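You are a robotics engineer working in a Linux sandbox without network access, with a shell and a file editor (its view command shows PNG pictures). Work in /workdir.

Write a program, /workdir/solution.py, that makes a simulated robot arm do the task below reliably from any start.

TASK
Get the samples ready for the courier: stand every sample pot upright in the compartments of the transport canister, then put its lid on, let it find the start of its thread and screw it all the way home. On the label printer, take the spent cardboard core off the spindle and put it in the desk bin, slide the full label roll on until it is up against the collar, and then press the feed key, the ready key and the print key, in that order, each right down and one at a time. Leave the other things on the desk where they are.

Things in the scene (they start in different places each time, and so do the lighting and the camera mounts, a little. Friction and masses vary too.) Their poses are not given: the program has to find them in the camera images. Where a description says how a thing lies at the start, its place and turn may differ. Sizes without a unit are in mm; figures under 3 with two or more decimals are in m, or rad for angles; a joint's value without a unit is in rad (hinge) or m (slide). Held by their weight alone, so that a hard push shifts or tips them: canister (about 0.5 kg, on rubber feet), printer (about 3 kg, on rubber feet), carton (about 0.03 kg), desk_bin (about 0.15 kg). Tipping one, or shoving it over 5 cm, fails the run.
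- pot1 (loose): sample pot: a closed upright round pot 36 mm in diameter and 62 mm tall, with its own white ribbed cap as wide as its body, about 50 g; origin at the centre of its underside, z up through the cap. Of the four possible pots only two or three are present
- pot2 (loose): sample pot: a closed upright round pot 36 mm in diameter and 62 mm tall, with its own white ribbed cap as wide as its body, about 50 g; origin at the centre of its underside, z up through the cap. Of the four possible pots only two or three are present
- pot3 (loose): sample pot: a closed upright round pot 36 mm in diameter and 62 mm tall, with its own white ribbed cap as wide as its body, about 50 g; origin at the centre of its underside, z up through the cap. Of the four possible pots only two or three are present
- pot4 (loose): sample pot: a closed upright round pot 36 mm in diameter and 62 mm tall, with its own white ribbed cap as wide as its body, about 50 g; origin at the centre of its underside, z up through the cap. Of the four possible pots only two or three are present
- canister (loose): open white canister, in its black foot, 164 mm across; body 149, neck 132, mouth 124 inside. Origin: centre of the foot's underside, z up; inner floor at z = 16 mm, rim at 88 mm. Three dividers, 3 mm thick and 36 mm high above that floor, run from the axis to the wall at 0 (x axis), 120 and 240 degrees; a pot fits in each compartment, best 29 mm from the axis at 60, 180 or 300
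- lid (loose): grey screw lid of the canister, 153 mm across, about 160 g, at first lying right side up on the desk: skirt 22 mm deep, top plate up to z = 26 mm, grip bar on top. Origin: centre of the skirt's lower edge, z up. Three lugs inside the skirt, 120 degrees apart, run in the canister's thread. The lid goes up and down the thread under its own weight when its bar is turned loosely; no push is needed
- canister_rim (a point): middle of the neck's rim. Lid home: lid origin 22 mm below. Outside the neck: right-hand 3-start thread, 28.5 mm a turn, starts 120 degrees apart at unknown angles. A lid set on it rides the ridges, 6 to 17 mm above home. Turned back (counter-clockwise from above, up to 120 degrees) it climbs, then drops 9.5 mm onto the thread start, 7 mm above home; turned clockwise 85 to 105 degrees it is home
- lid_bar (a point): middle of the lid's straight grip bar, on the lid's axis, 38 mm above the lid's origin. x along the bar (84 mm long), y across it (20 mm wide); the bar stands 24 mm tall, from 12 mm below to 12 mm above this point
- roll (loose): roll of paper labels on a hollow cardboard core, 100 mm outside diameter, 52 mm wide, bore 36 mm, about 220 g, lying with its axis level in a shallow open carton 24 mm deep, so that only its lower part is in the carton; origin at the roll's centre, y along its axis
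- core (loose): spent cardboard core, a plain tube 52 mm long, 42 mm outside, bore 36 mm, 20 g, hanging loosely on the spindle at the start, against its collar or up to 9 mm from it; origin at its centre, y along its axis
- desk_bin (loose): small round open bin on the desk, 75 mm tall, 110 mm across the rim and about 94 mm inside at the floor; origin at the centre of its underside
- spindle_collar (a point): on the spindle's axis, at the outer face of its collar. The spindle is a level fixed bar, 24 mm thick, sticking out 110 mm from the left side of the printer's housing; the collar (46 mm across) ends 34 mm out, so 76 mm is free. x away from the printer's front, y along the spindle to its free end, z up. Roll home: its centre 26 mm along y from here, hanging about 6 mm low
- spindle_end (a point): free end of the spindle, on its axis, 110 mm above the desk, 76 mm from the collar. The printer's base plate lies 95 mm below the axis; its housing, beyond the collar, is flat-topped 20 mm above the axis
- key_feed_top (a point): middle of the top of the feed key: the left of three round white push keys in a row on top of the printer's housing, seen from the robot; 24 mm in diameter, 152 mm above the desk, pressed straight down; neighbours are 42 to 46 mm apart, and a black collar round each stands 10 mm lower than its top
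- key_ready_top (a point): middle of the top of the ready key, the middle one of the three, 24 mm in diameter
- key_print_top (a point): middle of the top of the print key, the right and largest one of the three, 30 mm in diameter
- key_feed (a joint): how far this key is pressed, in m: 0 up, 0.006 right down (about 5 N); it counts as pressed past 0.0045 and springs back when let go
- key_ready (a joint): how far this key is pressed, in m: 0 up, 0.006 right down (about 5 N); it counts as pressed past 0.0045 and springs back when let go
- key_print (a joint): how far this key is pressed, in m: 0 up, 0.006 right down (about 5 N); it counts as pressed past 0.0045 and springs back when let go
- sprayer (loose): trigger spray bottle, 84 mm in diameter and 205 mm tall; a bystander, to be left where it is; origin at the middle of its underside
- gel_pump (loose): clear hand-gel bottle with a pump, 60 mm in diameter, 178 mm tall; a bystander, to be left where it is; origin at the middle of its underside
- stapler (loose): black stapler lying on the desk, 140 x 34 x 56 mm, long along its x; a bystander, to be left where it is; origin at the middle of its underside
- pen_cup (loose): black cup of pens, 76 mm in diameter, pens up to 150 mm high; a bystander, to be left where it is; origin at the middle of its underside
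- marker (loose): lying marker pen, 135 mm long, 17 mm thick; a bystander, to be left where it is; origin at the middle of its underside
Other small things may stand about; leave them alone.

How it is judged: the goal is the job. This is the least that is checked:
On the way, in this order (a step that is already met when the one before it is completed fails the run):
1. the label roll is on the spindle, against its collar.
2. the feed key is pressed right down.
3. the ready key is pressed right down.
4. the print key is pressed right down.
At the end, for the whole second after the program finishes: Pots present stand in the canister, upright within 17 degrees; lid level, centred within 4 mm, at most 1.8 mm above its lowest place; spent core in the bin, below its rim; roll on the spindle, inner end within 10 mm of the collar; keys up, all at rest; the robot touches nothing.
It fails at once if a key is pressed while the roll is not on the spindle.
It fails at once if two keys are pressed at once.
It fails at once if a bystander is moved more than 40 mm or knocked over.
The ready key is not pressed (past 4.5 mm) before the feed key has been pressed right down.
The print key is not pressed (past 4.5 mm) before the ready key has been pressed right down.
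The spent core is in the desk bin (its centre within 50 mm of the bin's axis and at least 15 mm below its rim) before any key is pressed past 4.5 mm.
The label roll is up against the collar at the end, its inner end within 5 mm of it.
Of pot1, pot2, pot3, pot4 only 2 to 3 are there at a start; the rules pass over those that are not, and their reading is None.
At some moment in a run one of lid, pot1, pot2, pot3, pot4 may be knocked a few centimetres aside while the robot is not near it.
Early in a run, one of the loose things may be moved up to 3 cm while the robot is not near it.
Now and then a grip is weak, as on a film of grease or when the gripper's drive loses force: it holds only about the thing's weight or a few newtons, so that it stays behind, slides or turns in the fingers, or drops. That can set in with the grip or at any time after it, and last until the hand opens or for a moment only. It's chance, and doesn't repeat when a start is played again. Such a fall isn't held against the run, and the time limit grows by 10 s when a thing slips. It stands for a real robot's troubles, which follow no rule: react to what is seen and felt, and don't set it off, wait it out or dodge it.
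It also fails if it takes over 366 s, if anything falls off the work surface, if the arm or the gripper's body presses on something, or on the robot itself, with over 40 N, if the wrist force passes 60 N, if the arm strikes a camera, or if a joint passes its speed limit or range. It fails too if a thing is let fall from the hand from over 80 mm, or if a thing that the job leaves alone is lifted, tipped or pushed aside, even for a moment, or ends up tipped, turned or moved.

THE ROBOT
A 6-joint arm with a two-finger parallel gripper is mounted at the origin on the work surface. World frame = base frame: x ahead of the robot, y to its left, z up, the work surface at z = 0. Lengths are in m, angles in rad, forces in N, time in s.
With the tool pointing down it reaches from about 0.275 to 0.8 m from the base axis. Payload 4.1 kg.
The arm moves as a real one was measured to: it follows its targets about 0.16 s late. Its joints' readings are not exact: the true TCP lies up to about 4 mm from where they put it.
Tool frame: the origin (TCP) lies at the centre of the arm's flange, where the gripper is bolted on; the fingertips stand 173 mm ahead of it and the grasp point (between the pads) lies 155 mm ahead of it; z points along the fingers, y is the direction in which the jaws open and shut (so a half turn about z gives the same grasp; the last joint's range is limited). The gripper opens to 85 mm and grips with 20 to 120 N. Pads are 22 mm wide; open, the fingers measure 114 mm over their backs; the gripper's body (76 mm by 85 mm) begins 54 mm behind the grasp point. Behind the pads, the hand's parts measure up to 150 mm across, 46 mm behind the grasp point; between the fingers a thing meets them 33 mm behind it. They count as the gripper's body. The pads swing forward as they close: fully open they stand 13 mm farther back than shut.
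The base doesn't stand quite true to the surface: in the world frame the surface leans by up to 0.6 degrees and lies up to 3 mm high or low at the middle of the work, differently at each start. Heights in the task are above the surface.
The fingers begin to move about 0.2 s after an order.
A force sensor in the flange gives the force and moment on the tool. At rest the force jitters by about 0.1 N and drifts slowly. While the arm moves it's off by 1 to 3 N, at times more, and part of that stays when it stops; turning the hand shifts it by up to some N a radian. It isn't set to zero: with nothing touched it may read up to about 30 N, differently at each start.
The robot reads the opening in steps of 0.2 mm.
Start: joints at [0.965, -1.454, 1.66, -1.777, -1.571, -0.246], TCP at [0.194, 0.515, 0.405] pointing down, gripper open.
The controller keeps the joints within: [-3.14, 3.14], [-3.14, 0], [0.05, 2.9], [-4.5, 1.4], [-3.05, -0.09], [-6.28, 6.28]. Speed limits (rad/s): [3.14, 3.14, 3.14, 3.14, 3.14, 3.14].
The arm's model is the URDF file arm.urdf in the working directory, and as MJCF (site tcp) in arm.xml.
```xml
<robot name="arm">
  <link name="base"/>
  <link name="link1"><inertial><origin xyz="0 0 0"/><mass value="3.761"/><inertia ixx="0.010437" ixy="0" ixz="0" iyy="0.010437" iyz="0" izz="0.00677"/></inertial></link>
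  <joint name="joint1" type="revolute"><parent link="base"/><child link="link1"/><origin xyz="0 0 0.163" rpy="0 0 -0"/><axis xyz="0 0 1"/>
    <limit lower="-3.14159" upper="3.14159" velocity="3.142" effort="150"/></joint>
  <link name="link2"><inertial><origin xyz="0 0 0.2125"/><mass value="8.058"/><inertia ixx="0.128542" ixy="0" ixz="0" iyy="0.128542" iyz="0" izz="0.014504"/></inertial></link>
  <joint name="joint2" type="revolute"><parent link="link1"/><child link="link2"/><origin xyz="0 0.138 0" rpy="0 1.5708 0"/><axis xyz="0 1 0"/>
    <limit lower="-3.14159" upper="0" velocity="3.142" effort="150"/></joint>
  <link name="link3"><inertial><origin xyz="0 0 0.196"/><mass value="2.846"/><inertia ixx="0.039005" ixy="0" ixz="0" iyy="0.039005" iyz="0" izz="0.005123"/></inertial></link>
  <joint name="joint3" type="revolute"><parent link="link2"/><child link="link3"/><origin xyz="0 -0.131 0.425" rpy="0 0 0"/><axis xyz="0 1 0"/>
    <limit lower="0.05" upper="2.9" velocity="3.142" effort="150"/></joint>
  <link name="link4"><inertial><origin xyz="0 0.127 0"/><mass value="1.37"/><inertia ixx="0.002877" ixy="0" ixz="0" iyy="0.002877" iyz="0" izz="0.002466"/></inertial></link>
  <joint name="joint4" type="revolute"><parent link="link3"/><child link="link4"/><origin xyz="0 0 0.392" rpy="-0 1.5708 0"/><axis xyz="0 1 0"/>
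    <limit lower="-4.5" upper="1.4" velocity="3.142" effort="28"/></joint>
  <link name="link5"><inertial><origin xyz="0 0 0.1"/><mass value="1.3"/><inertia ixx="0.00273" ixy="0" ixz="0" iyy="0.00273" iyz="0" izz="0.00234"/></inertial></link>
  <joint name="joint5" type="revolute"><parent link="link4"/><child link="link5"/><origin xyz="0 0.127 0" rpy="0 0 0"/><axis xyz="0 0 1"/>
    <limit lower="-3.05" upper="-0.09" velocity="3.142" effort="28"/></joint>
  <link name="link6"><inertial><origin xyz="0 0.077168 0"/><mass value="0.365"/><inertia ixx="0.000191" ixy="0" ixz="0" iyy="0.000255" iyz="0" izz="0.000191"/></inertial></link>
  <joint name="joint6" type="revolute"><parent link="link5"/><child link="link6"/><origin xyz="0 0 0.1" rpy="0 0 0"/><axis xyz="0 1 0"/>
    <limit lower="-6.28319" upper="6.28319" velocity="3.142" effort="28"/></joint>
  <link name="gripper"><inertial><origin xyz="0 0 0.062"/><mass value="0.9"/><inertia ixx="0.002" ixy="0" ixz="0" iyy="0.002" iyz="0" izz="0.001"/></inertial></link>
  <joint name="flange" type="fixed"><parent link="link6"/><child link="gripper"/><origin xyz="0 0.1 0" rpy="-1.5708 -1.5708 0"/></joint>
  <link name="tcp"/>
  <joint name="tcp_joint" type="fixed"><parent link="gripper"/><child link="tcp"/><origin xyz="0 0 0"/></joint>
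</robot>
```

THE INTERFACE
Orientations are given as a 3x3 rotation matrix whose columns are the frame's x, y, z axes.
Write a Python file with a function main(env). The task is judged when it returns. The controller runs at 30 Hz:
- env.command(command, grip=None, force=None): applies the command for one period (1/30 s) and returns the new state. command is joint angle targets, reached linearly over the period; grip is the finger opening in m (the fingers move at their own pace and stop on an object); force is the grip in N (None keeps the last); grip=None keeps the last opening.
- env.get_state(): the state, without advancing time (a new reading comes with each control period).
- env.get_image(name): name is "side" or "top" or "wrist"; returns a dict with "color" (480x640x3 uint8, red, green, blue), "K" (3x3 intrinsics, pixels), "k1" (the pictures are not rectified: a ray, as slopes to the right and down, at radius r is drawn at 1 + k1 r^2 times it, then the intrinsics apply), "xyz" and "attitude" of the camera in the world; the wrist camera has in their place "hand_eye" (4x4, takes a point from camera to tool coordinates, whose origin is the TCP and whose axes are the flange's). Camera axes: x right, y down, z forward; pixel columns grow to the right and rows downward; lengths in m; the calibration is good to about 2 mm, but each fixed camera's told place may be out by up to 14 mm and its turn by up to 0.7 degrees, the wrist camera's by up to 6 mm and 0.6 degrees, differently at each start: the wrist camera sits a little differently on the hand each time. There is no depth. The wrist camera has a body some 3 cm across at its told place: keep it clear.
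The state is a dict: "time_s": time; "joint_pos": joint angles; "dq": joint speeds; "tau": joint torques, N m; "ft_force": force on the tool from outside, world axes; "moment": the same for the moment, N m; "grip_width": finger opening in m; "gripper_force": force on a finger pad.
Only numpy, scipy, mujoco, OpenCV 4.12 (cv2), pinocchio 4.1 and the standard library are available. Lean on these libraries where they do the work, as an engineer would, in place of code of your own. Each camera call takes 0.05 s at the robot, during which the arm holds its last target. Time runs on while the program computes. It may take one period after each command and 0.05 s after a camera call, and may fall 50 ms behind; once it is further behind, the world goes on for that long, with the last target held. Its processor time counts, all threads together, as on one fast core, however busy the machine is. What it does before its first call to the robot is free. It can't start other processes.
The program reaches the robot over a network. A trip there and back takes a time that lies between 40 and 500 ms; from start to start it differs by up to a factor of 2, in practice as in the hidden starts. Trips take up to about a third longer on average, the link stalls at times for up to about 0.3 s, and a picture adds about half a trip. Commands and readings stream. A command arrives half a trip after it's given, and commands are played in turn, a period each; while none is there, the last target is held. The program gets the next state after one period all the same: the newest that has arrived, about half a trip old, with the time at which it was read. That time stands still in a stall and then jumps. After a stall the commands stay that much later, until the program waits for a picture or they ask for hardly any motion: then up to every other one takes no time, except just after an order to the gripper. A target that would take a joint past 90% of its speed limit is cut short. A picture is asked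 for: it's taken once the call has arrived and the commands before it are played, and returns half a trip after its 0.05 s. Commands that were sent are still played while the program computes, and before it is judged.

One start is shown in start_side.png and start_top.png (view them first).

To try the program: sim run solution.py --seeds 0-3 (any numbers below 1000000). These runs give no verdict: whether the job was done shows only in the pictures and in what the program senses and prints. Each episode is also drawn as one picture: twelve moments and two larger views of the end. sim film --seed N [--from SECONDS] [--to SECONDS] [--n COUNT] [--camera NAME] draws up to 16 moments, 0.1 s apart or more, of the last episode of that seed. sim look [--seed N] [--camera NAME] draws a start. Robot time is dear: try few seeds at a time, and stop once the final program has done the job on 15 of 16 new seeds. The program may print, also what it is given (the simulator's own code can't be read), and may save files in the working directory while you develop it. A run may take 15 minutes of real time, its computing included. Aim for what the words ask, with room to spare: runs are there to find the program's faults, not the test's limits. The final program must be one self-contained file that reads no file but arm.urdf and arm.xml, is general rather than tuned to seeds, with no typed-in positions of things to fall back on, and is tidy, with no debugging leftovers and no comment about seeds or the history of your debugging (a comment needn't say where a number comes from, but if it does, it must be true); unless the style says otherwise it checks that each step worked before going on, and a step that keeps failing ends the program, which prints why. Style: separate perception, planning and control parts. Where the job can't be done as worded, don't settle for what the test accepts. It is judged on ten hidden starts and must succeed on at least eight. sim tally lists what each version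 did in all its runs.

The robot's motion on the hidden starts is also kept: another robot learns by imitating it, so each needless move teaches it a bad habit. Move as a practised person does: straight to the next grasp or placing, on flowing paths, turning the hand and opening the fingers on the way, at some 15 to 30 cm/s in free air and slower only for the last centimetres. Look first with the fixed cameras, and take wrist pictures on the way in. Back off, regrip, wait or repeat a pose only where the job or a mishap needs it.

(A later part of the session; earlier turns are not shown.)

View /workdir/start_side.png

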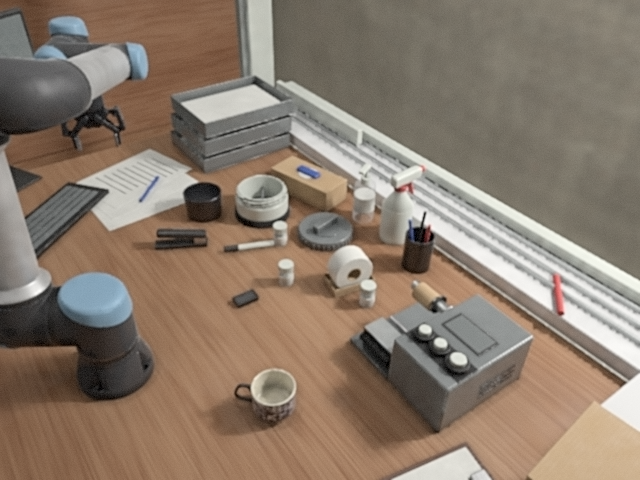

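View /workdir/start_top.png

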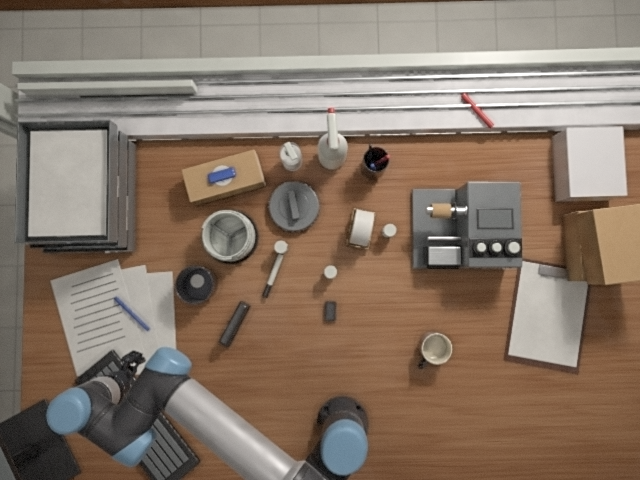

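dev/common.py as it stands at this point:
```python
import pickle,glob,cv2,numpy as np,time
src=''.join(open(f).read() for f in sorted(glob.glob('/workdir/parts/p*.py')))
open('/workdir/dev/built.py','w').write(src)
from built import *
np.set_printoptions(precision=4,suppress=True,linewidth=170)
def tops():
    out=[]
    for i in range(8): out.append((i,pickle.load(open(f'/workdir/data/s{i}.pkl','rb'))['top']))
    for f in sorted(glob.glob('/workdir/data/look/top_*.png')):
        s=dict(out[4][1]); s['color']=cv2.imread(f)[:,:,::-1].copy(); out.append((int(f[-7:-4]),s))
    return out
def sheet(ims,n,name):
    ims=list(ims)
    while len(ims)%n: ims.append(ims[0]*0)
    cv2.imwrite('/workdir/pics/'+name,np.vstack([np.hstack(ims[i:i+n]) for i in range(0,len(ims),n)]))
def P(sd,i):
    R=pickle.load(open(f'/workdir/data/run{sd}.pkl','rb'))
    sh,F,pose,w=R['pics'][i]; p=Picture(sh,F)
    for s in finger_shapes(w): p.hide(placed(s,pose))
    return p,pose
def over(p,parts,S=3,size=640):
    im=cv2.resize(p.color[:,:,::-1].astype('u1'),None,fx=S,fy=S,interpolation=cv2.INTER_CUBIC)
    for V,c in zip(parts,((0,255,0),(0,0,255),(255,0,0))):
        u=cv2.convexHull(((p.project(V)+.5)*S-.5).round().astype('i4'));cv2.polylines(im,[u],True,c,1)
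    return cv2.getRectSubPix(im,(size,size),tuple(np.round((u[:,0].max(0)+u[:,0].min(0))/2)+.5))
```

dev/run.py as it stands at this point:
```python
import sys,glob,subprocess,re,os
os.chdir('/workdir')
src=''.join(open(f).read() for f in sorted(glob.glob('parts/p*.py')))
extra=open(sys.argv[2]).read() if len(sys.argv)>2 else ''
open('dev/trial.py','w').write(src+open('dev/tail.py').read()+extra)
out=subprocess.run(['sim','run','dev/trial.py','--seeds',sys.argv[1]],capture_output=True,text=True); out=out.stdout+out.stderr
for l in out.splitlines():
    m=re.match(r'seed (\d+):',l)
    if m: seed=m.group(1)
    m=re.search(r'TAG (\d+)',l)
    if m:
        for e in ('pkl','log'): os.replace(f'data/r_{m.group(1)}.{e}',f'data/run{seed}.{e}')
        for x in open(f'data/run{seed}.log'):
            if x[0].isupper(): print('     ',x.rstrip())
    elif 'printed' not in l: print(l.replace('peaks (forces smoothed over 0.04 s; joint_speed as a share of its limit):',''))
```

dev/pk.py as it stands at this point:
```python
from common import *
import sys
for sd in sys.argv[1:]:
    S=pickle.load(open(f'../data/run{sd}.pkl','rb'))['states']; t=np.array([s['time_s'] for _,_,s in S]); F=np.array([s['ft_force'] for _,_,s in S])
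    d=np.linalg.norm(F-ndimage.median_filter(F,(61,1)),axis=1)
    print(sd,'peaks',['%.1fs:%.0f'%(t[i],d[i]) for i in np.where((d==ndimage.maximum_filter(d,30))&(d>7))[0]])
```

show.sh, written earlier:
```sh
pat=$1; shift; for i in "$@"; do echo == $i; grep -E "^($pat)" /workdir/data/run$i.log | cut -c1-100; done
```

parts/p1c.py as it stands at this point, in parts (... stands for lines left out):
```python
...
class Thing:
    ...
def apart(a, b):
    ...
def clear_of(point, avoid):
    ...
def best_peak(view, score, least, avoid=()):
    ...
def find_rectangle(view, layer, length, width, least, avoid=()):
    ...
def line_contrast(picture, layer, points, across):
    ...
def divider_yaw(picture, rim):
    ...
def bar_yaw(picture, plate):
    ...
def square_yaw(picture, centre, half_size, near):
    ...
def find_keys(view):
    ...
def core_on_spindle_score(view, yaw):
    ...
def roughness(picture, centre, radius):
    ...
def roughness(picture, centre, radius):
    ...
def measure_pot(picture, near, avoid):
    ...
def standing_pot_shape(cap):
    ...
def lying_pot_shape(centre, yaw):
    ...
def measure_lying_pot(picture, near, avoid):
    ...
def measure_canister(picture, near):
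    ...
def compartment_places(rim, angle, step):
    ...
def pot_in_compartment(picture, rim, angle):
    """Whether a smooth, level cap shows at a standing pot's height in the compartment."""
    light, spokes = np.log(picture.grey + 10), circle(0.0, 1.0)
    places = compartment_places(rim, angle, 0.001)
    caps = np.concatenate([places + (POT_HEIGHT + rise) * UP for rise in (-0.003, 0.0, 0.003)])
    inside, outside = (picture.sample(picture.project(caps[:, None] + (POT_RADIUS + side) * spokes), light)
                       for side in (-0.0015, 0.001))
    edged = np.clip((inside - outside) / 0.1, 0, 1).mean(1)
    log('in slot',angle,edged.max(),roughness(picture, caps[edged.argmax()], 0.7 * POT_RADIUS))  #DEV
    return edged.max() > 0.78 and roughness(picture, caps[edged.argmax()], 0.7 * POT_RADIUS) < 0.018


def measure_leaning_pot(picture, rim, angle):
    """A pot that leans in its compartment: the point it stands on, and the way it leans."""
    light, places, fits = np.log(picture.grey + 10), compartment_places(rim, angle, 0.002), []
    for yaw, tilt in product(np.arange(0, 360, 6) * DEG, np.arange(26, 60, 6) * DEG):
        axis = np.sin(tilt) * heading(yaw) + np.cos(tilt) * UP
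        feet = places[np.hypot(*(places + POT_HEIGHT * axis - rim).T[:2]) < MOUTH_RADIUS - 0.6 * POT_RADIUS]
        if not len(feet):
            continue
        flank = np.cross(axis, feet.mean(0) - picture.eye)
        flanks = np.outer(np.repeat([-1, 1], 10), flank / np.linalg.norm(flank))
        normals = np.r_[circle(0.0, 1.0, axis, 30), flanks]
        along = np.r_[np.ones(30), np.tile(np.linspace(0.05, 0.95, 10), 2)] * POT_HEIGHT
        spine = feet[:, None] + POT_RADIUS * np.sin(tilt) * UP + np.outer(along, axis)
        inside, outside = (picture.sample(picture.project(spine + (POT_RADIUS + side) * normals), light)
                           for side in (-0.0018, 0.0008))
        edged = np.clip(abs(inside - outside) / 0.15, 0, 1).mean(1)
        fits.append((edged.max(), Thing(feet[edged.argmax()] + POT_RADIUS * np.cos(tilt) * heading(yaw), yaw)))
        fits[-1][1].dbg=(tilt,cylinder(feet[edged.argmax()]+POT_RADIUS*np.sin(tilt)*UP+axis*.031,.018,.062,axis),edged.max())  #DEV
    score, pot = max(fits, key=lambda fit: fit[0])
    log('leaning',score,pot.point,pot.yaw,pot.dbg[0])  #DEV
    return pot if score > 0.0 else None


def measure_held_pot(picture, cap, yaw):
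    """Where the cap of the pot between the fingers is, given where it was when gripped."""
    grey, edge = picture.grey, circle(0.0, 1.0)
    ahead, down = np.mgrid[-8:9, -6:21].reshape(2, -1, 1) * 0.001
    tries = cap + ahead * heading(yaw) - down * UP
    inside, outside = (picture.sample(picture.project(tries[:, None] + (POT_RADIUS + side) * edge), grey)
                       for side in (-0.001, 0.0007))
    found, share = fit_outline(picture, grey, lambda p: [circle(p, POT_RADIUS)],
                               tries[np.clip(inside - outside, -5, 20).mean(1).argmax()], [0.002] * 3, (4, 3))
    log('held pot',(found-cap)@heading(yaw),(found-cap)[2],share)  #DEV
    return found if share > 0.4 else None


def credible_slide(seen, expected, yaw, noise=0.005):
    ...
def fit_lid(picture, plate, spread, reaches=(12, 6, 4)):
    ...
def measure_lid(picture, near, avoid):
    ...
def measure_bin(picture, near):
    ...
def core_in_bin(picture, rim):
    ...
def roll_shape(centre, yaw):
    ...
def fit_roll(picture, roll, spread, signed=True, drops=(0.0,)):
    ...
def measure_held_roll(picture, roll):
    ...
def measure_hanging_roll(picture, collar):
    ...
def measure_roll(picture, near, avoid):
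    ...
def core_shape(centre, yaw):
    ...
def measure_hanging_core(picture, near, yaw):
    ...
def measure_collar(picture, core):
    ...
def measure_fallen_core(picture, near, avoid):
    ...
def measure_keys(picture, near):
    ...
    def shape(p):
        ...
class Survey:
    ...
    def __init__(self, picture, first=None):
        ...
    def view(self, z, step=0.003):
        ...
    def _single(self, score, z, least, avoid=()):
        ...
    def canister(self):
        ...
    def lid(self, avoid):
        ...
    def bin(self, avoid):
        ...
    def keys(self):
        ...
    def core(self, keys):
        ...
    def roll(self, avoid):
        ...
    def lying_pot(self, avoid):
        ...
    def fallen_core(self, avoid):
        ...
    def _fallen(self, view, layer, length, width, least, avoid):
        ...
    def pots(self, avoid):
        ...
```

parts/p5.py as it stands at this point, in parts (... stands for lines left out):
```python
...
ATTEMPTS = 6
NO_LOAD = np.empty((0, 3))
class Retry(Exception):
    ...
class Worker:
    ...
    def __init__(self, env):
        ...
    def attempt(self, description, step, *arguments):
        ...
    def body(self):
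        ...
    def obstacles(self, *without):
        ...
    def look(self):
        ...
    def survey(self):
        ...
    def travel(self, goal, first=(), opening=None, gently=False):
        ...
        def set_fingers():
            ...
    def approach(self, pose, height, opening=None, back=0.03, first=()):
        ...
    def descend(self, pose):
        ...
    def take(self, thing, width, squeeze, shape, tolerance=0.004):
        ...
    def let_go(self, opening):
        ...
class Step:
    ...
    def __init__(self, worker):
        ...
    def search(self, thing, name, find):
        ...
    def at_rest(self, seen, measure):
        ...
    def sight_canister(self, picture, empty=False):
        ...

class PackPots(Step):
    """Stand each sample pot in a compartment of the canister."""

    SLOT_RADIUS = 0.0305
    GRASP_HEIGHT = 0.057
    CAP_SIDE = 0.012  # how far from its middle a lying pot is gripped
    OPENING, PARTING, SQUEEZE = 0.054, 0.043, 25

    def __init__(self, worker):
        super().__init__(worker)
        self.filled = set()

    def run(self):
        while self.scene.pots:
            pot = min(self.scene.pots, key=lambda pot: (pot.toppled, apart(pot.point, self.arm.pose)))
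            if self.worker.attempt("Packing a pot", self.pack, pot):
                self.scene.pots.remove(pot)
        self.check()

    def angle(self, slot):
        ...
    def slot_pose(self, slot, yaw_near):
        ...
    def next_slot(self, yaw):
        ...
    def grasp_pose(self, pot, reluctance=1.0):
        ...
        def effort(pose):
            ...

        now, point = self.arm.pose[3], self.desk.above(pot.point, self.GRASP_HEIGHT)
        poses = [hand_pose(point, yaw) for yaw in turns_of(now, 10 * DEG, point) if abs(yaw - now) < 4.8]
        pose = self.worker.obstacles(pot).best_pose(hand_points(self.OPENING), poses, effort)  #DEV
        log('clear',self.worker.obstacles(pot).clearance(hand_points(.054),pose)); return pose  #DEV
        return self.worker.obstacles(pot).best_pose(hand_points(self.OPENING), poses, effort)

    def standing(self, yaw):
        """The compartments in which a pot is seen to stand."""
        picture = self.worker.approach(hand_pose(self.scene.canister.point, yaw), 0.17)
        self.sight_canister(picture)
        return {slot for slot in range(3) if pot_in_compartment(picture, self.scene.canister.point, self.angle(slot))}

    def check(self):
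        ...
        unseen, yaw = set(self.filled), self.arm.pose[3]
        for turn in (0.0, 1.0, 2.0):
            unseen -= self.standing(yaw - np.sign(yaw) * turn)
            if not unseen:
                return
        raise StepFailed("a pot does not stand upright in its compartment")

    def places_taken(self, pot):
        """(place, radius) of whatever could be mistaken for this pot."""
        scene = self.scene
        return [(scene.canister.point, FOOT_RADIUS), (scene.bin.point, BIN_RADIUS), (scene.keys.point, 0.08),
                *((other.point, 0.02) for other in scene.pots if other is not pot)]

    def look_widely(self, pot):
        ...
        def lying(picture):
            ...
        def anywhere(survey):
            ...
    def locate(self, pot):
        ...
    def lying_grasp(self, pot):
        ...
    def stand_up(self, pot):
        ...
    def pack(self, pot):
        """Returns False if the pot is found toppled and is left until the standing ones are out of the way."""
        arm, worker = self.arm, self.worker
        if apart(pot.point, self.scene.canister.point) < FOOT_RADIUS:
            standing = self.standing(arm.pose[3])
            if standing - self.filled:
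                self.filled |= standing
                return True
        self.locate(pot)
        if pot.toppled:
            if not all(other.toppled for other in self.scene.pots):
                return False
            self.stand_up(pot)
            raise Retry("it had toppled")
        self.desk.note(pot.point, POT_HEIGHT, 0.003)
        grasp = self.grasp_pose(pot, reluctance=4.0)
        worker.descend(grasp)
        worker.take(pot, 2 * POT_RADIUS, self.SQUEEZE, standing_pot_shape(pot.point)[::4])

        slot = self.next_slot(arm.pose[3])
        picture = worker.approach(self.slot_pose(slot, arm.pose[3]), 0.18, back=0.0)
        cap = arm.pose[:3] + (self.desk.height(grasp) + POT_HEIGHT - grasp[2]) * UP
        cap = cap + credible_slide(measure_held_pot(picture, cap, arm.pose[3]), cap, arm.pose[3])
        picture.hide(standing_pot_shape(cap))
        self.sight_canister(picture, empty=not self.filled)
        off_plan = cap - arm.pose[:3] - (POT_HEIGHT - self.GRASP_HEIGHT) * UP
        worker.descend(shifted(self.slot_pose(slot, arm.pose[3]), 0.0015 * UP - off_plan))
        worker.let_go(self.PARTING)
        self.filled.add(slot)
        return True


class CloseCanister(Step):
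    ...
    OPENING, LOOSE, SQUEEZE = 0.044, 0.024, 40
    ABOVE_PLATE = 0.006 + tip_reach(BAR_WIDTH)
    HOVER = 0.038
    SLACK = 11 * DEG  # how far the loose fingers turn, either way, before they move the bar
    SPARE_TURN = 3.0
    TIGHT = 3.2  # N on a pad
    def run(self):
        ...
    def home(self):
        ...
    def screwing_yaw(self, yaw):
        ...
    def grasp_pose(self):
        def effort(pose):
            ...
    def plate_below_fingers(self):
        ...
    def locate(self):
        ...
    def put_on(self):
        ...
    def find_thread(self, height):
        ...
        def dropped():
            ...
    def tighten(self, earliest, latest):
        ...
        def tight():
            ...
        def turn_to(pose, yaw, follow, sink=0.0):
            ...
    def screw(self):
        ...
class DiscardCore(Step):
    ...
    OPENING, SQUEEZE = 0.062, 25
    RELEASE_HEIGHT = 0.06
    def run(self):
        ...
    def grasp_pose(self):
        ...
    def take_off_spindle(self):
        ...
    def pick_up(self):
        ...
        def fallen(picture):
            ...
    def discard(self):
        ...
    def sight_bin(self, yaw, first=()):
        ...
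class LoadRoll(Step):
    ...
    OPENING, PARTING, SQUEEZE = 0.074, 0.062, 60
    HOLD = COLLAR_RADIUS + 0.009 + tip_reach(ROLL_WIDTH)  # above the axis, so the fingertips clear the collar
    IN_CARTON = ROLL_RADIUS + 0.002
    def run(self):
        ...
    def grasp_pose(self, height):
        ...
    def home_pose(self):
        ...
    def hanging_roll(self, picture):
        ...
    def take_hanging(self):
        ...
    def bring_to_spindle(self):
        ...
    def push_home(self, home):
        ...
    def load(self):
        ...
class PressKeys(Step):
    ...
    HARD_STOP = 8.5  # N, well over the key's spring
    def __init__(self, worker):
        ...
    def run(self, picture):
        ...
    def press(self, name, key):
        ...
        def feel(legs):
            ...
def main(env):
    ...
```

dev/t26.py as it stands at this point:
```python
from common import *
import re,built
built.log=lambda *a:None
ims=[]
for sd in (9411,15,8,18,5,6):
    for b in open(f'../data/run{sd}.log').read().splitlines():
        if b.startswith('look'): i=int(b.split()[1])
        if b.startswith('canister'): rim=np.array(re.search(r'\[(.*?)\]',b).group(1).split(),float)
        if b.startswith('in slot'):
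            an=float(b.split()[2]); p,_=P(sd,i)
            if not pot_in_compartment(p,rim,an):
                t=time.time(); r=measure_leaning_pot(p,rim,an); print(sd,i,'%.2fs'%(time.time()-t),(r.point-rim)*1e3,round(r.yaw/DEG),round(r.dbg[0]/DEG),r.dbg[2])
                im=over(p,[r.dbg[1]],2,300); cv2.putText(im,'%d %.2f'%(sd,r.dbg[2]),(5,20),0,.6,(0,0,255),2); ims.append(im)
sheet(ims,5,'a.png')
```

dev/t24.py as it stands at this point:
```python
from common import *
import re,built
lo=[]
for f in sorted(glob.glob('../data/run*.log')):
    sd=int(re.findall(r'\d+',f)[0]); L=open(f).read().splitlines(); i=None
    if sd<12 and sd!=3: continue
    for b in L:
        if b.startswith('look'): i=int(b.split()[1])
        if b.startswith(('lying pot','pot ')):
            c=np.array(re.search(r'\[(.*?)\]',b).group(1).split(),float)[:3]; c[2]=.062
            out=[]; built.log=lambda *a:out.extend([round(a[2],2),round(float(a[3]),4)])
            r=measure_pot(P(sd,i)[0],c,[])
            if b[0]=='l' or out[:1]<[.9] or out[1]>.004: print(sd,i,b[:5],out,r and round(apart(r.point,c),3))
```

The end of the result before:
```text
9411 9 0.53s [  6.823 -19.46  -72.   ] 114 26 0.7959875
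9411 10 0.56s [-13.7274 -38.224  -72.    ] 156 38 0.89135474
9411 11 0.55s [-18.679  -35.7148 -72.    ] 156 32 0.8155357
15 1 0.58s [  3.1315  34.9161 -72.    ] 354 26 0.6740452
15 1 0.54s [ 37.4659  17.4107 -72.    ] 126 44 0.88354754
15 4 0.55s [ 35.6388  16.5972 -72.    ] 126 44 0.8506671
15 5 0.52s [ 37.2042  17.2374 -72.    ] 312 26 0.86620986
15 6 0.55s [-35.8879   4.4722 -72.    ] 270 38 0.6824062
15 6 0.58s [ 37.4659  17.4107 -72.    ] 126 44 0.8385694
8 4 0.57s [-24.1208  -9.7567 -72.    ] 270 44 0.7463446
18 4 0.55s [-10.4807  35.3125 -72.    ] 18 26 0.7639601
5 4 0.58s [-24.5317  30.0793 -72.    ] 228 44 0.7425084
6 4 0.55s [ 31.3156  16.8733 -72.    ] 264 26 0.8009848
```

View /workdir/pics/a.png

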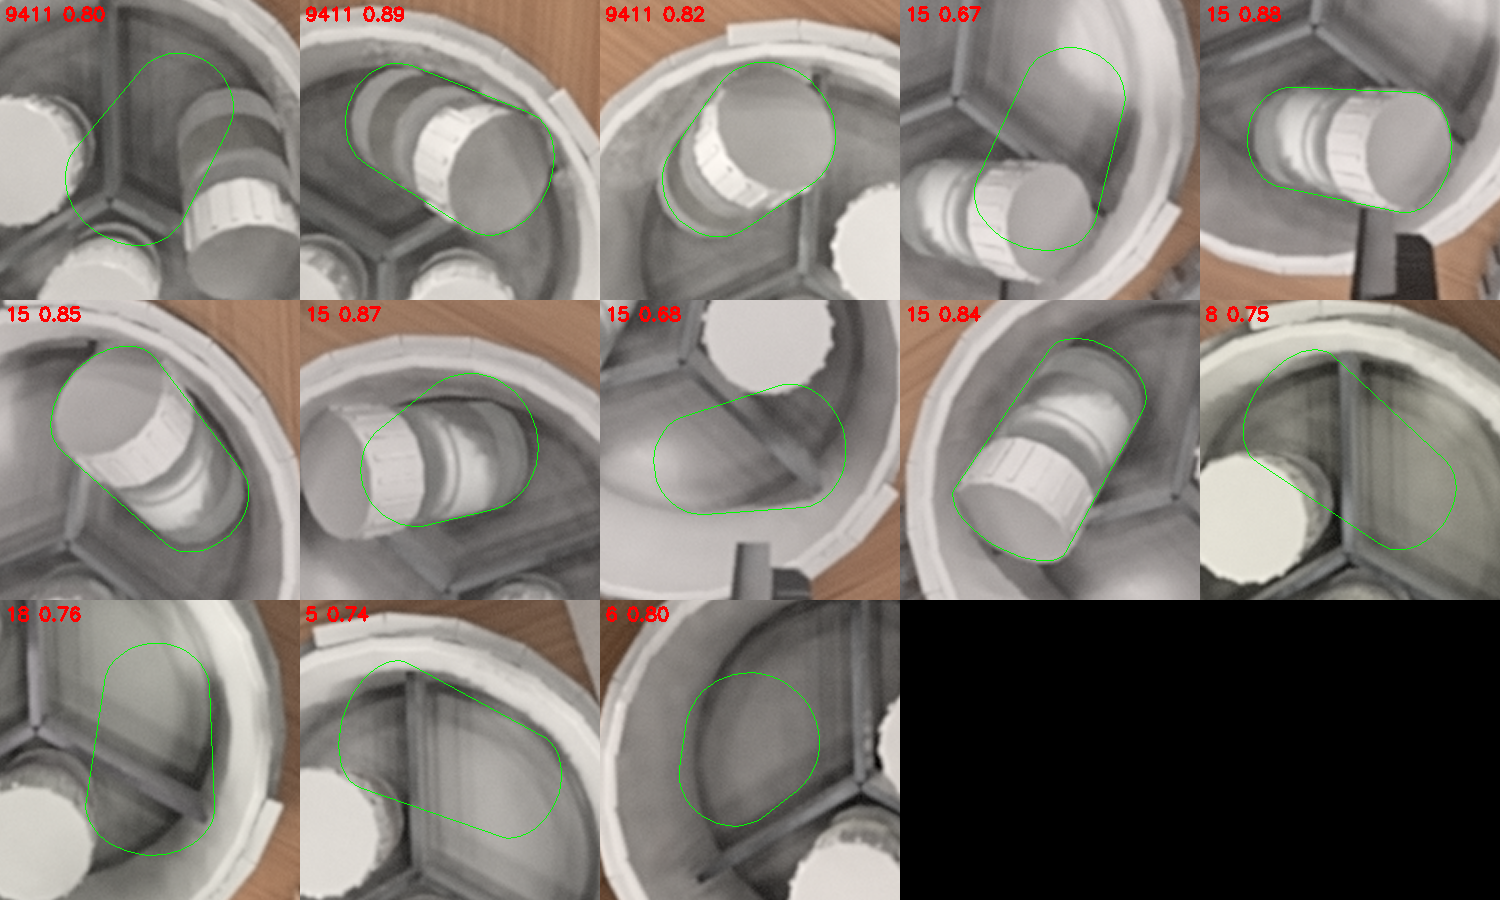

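```bash
cd /workdir; python - <<'E'
s=open('parts/p1c.py').read()
a=s.index('def measure_leaning_pot'); b=s.index('def measure_held_pot')
new='''def pot_edge_score(picture, light, bottoms, axis):
    """How much of the cap's edge and of both flanks shows, for pots along an axis from each bottom."""
    flank = np.cross(axis, bottoms.mean(0) - picture.eye)
    normals = np.r_[circle(0.0, 1.0, axis, 30), np.outer(np.repeat([-1, 1], 10), flank / np.linalg.norm(flank))]
    along = np.r_[np.ones(30), np.tile(np.linspace(0.05, 0.95, 10), 2)] * POT_HEIGHT
    spine = bottoms[:, None] + np.outer(along, axis)
    inside, outside = (picture.sample(picture.project(spine + (POT_RADIUS + side) * normals), light)
                       for side in (-0.0018, 0.0008))
    return np.clip(abs(inside - outside) / 0.15, 0, 1).mean(1)


def measure_leaning_pot(pictures, rim, angle):
    """A pot that leans in its compartment: the point it stands on, and the way it leans."""
    lights = [np.log(picture.grey + 10) for picture in pictures]
    places, fits = compartment_places(rim, angle, 0.002), []
    for yaw, tilt in product(np.arange(0, 360, 6) * DEG, np.arange(31, 55, 5) * DEG):
        axis = np.sin(tilt) * heading(yaw) + np.cos(tilt) * UP
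        feet = places[np.hypot(*(places + POT_HEIGHT * axis - rim).T[:2]) < MOUTH_RADIUS - 0.6 * POT_RADIUS]
        if len(feet):
            scores = np.mean([pot_edge_score(picture, light, feet + POT_RADIUS * np.sin(tilt) * UP, axis)
                              for picture, light in zip(pictures, lights)], axis=0)
            fits.append((scores.max(), Thing(feet[scores.argmax()] + POT_RADIUS * np.cos(tilt) * heading(yaw), yaw)))
            fits[-1][1].dbg=tilt/DEG  #DEV
    score, pot = max(fits, key=lambda fit: fit[0])
    log('leaning',score,pot.point-rim,pot.yaw/DEG,pot.dbg)  #DEV
    return pot if score > 0.73 else None


'''
open('parts/p1c.py','w').write(s[:a]+new+s[b:])
s=open('parts/p5.py').read()
a=s.index('    def standing(self, yaw)'); b=s.index('    def places_taken')
new='''    def standing(self, expected):
        """The compartments in which a pot stands. If too few do, look from other sides and right one that leans."""
        canister, yaw = self.scene.canister, self.arm.pose[3]
        standing, pictures = set(), []
        for turn in (0.0, 1.0, 2.0):
            picture = self.worker.approach(hand_pose(canister.point, yaw - np.sign(yaw) * turn), 0.17, self.PARTING)
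            self.sight_canister(picture)
            pictures.append(picture)
            standing |= {slot for slot in range(3) if pot_in_compartment(picture, canister.point, self.angle(slot))}
            if len(standing) >= expected and standing >= self.filled:
                return standing
        for slot in sorted({0, 1, 2} - standing, key=lambda slot: slot not in self.filled):
            pot = measure_leaning_pot(pictures, canister.point, self.angle(slot))
            if pot is not None:
                self.tip_upright(pot)
                raise Retry("a pot was leaning in its compartment")
        return standing

    def tip_upright(self, pot):
        """Stroke the raised edge of a leaning pot's cap back over its foot, above the upright caps."""
        arm, rim = self.arm, self.scene.canister.point
        lean, side = heading(pot.yaw), heading(pot.yaw + np.pi / 2)
        stroke = []
        for beyond_foot, over_caps in ((0.038, 0.0025), (0.032, 0.0025), (0.020, 0.0053), (0.002, 0.007)):
            along = np.clip((pot.point - rim) @ lean + beyond_foot, -self.FINGER_ROOM, self.FINGER_ROOM)
            room = np.sqrt(self.FINGER_ROOM ** 2 - along ** 2)
            point = rim + along * lean + np.clip((pot.point - rim) @ side, -room, room) * side
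            stroke.append([*point[:2], pot.point[2] + POT_HEIGHT + over_caps + tip_reach(0.0)])
        starts = [hand_pose(stroke[0], yaw) for yaw in turns_of(pot.yaw + np.pi / 2, np.pi, rim)]
        start = self.worker.obstacles(self.scene.canister).best_pose(hand_points(0.0), starts,
                                                                     lambda pose: abs(pose[3] - arm.pose[3]))
        self.worker.travel(shifted(start, 0.04 * UP), opening=0.0)
        arm.feel([Leg(start, NEAR_SPEED, 0.001), *(Leg(hand_pose(point, start[3]), 0.02) for point in stroke[1:])],
                 UP, 12.0, arm.wrench())

    def check(self):
        if self.filled - self.standing(len(self.filled)):
            raise StepFailed("a pot is not seen standing in its compartment")

'''
s=s[:a]+new+s[b:]
for x,y in (("        self.check()\n",'        self.worker.attempt("Checking the pots", self.check)\n'),("self.standing(arm.pose[3])","self.standing(len(self.filled) + 1)"),
  ("    OPENING, PARTING, SQUEEZE = 0.054","    FINGER_ROOM = 0.044  # how far from the canister's axis shut fingers still clear its wall\n    OPENING, PARTING, SQUEEZE = 0.054")):
    assert s.count(x)==1,x; s=s.replace(x,y)
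open('parts/p5.py','w').write(s)
E
cd dev; cat > t26.py <<'E'
from common import *
import re
for sd,ix in ((9411,(9,10,11)),(15,(4,5,6))):
    L=open(f'../data/run{sd}.log').read().splitlines()
    rim=np.array(re.search(r'\[(.*?)\]',[b for b in L if b.startswith('refine')][-1]).group(1).split(),float); an=float([b for b in L if b.startswith('in slot')][-1].split()[2])
    ps=[P(sd,i)[0] for i in ix]
    for k in range(3):
        if not any([pot_in_compartment(p,rim,an+k*120*DEG) for p in ps]): measure_leaning_pot(ps,rim,an+k*120*DEG)
E
python t26.py | grep lean
cat potsonly.py > lean.py; cat >> lean.py <<'E'
_check=PackPots.check; T=[]
def check(s):
    if not T:
        T.append(1); a=s.angle(min(s.filled)); rim=s.scene.canister.point; sg=1 if int(abs(s.scene.first_view.eye[0])*1e8)%2 else -1
        y=nearest_turn(a,np.pi,rim,s.arm.pose[3]); t=sg*heading(a+np.pi/2); c=rim+.028*heading(a)+(-.017+.018)*UP
        s.worker.travel(hand_pose(c-.031*t+.05*UP,y),opening=0.0)
        s.arm.move([Leg(hand_pose(c-.031*t,y),.07,.001),Leg(hand_pose(c+.012*t+.006*heading(a)+.008*UP,y),.05,.001),Leg(hand_pose(c+.005*t+.05*UP,y))]); print('TIPPED',s.arm.state['time_s'])
    _check(s)
PackPots.check=check
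E
cd ..; python dev/run.py 400,403,411 dev/lean.py; cd dev; sh show.sh "leaning|in slot" 400 403 411; python pk.py 400 403 411
```

```text
leaning 0.808 [-0.0154 -0.0387 -0.072 ] 150.0 36.0
leaning 0.84 [ 0.0345  0.0189 -0.072 ] 126.0 41.0
leaning 0.6267 [ 0.0013  0.0396 -0.072 ] 354.0 41.0
seed 400: ran (35.33 s, 2.18 s of it while the program computed)
   {'wrist_N': 15.61, 'joint_speed': 0.63}
      TIPPED 21.5333
      Checking the pots: a pot was leaning in its compartment.
      Stopped: pots only.
      End 33.7
seed 403: ran (42.41 s, 1.53 s of it while the program computed)
   {'wrist_N': 12.54, 'joint_speed': 0.69}
      TIPPED 35.0167
      Stopped: pots only.
      End 40.75
seed 411: ran (54.26 s, 2.56 s of it while the program computed)
   {'wrist_N': 11.38, 'joint_speed': 0.52}
      TIPPED 38.3833
      Checking the pots: a pot was leaning in its compartment.
      Stopped: pots only.
      End 52.6
seed 400 drawn, picture: /workdir/pics/film_79_400.png
seed 403 drawn, picture: /workdir/pics/film_79_403.png
seed 411 drawn, picture: /workdir/pics/film_79_411.png
3 run
== 400
in slot 1.117 0.7589 0.0096
in slot 3.2114 0.7357 0.0174
in slot 5.3058 1.0 0.0012
in slot 1.117 0.7648 0.0065
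in slot 3.2114 0.6134 0.0302
in slot 5.3058 1.0 0.0012
in slot 1.117 0.6323 0.0072
in slot 3.2114 0.6573 0.0398
in slot 5.3058 1.0 0.001
leaning 0.9539 [-0.0307 -0.0127 -0.072 ] 276.0 36.0
in slot 1.117 0.6334 0.0084
in slot 3.2114 1.0 0.0015
in slot 5.3058 1.0 0.0011
== 403
in slot 1.4312 0.7323 0.016
in slot 3.5256 1.0 0.0009
in slot 5.62 1.0 0.0011
in slot 1.4312 0.7657 0.0351
in slot 3.5256 1.0 0.001
in slot 5.62 1.0 0.0013
in slot 1.4312 0.8382 0.0168
in slot 3.5256 0.9993 0.0011
in slot 5.62 1.0 0.0012
== 411
in slot 2.6005 0.5822 0.0102
in slot 4.6949 0.9351 0.0124
in slot 6.7893 1.0 0.0014
in slot 2.6005 0.6472 0.0237
in slot 4.6949 0.9684 0.0096
in slot 6.7893 0.9869 0.0014
in slot 2.6005 0.6978 0.0316
in slot 4.6949 0.9465 0.0079
in slot 6.7893 1.0 0.0012
leaning 0.8876 [-0.0327  0.0073 -0.072 ] 240.0 36.0
in slot 2.6005 1.0 0.0012
in slot 4.6949 0.9599 0.0105
in slot 6.7893 1.0 0.0013
400 peaks ['14.3s:10', '21.1s:15']
403 peaks ['34.7s:12']
411 peaks ['8.5s:10', '38.1s:11']
```

```bash
cd /workdir; python - <<'E'
s=open('parts/p1c.py').read()
x="    return edged.max() > 0.78 and roughness(picture, caps[edged.argmax()], 0.7 * POT_RADIUS) < 0.018\n"
assert x in s
open('parts/p1c.py','w').write(s.replace(x,"    return edged.max() > max(0.85, 0.77 + 10 * roughness(picture, caps[edged.argmax()], 0.7 * POT_RADIUS))\n"))
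E
cd dev; cat > t27.py <<'E'
from common import *
import re,built
built.log=lambda *a:None
ims=[];n=0
for f in sorted(glob.glob('../data/run*.log')):
    sd=int(re.findall(r'\d+',f)[0])
    if sd in (0,1,2,4): continue
    for b in open(f).read().splitlines():
        if b.startswith('look'): i=int(b.split()[1])
        if b.startswith('canister'): rim=np.array(re.search(r'\[(.*?)\]',b).group(1).split(),float)
        if b.startswith('in slot'):
            an=float(b.split()[2]); p,_=P(sd,i); ok=pot_in_compartment(p,rim,an)
            im=cv2.getRectSubPix(p.color[:,:,::-1].astype('u1'),(110,110),tuple(p.project(rim+.032*heading(an)-.012*UP))); cv2.putText(im,str(sd),(2,12),0,.4,(0,200,0) if ok else (0,0,255),1); im[:2]=im[:,:2]=(0,200,0) if ok else (0,0,255); ims.append((ok,im))
sheet([i for _,i in sorted(ims,key=lambda x:x[0])],15,'a.png')
E
python t27.py
```

View /workdir/pics/a.png

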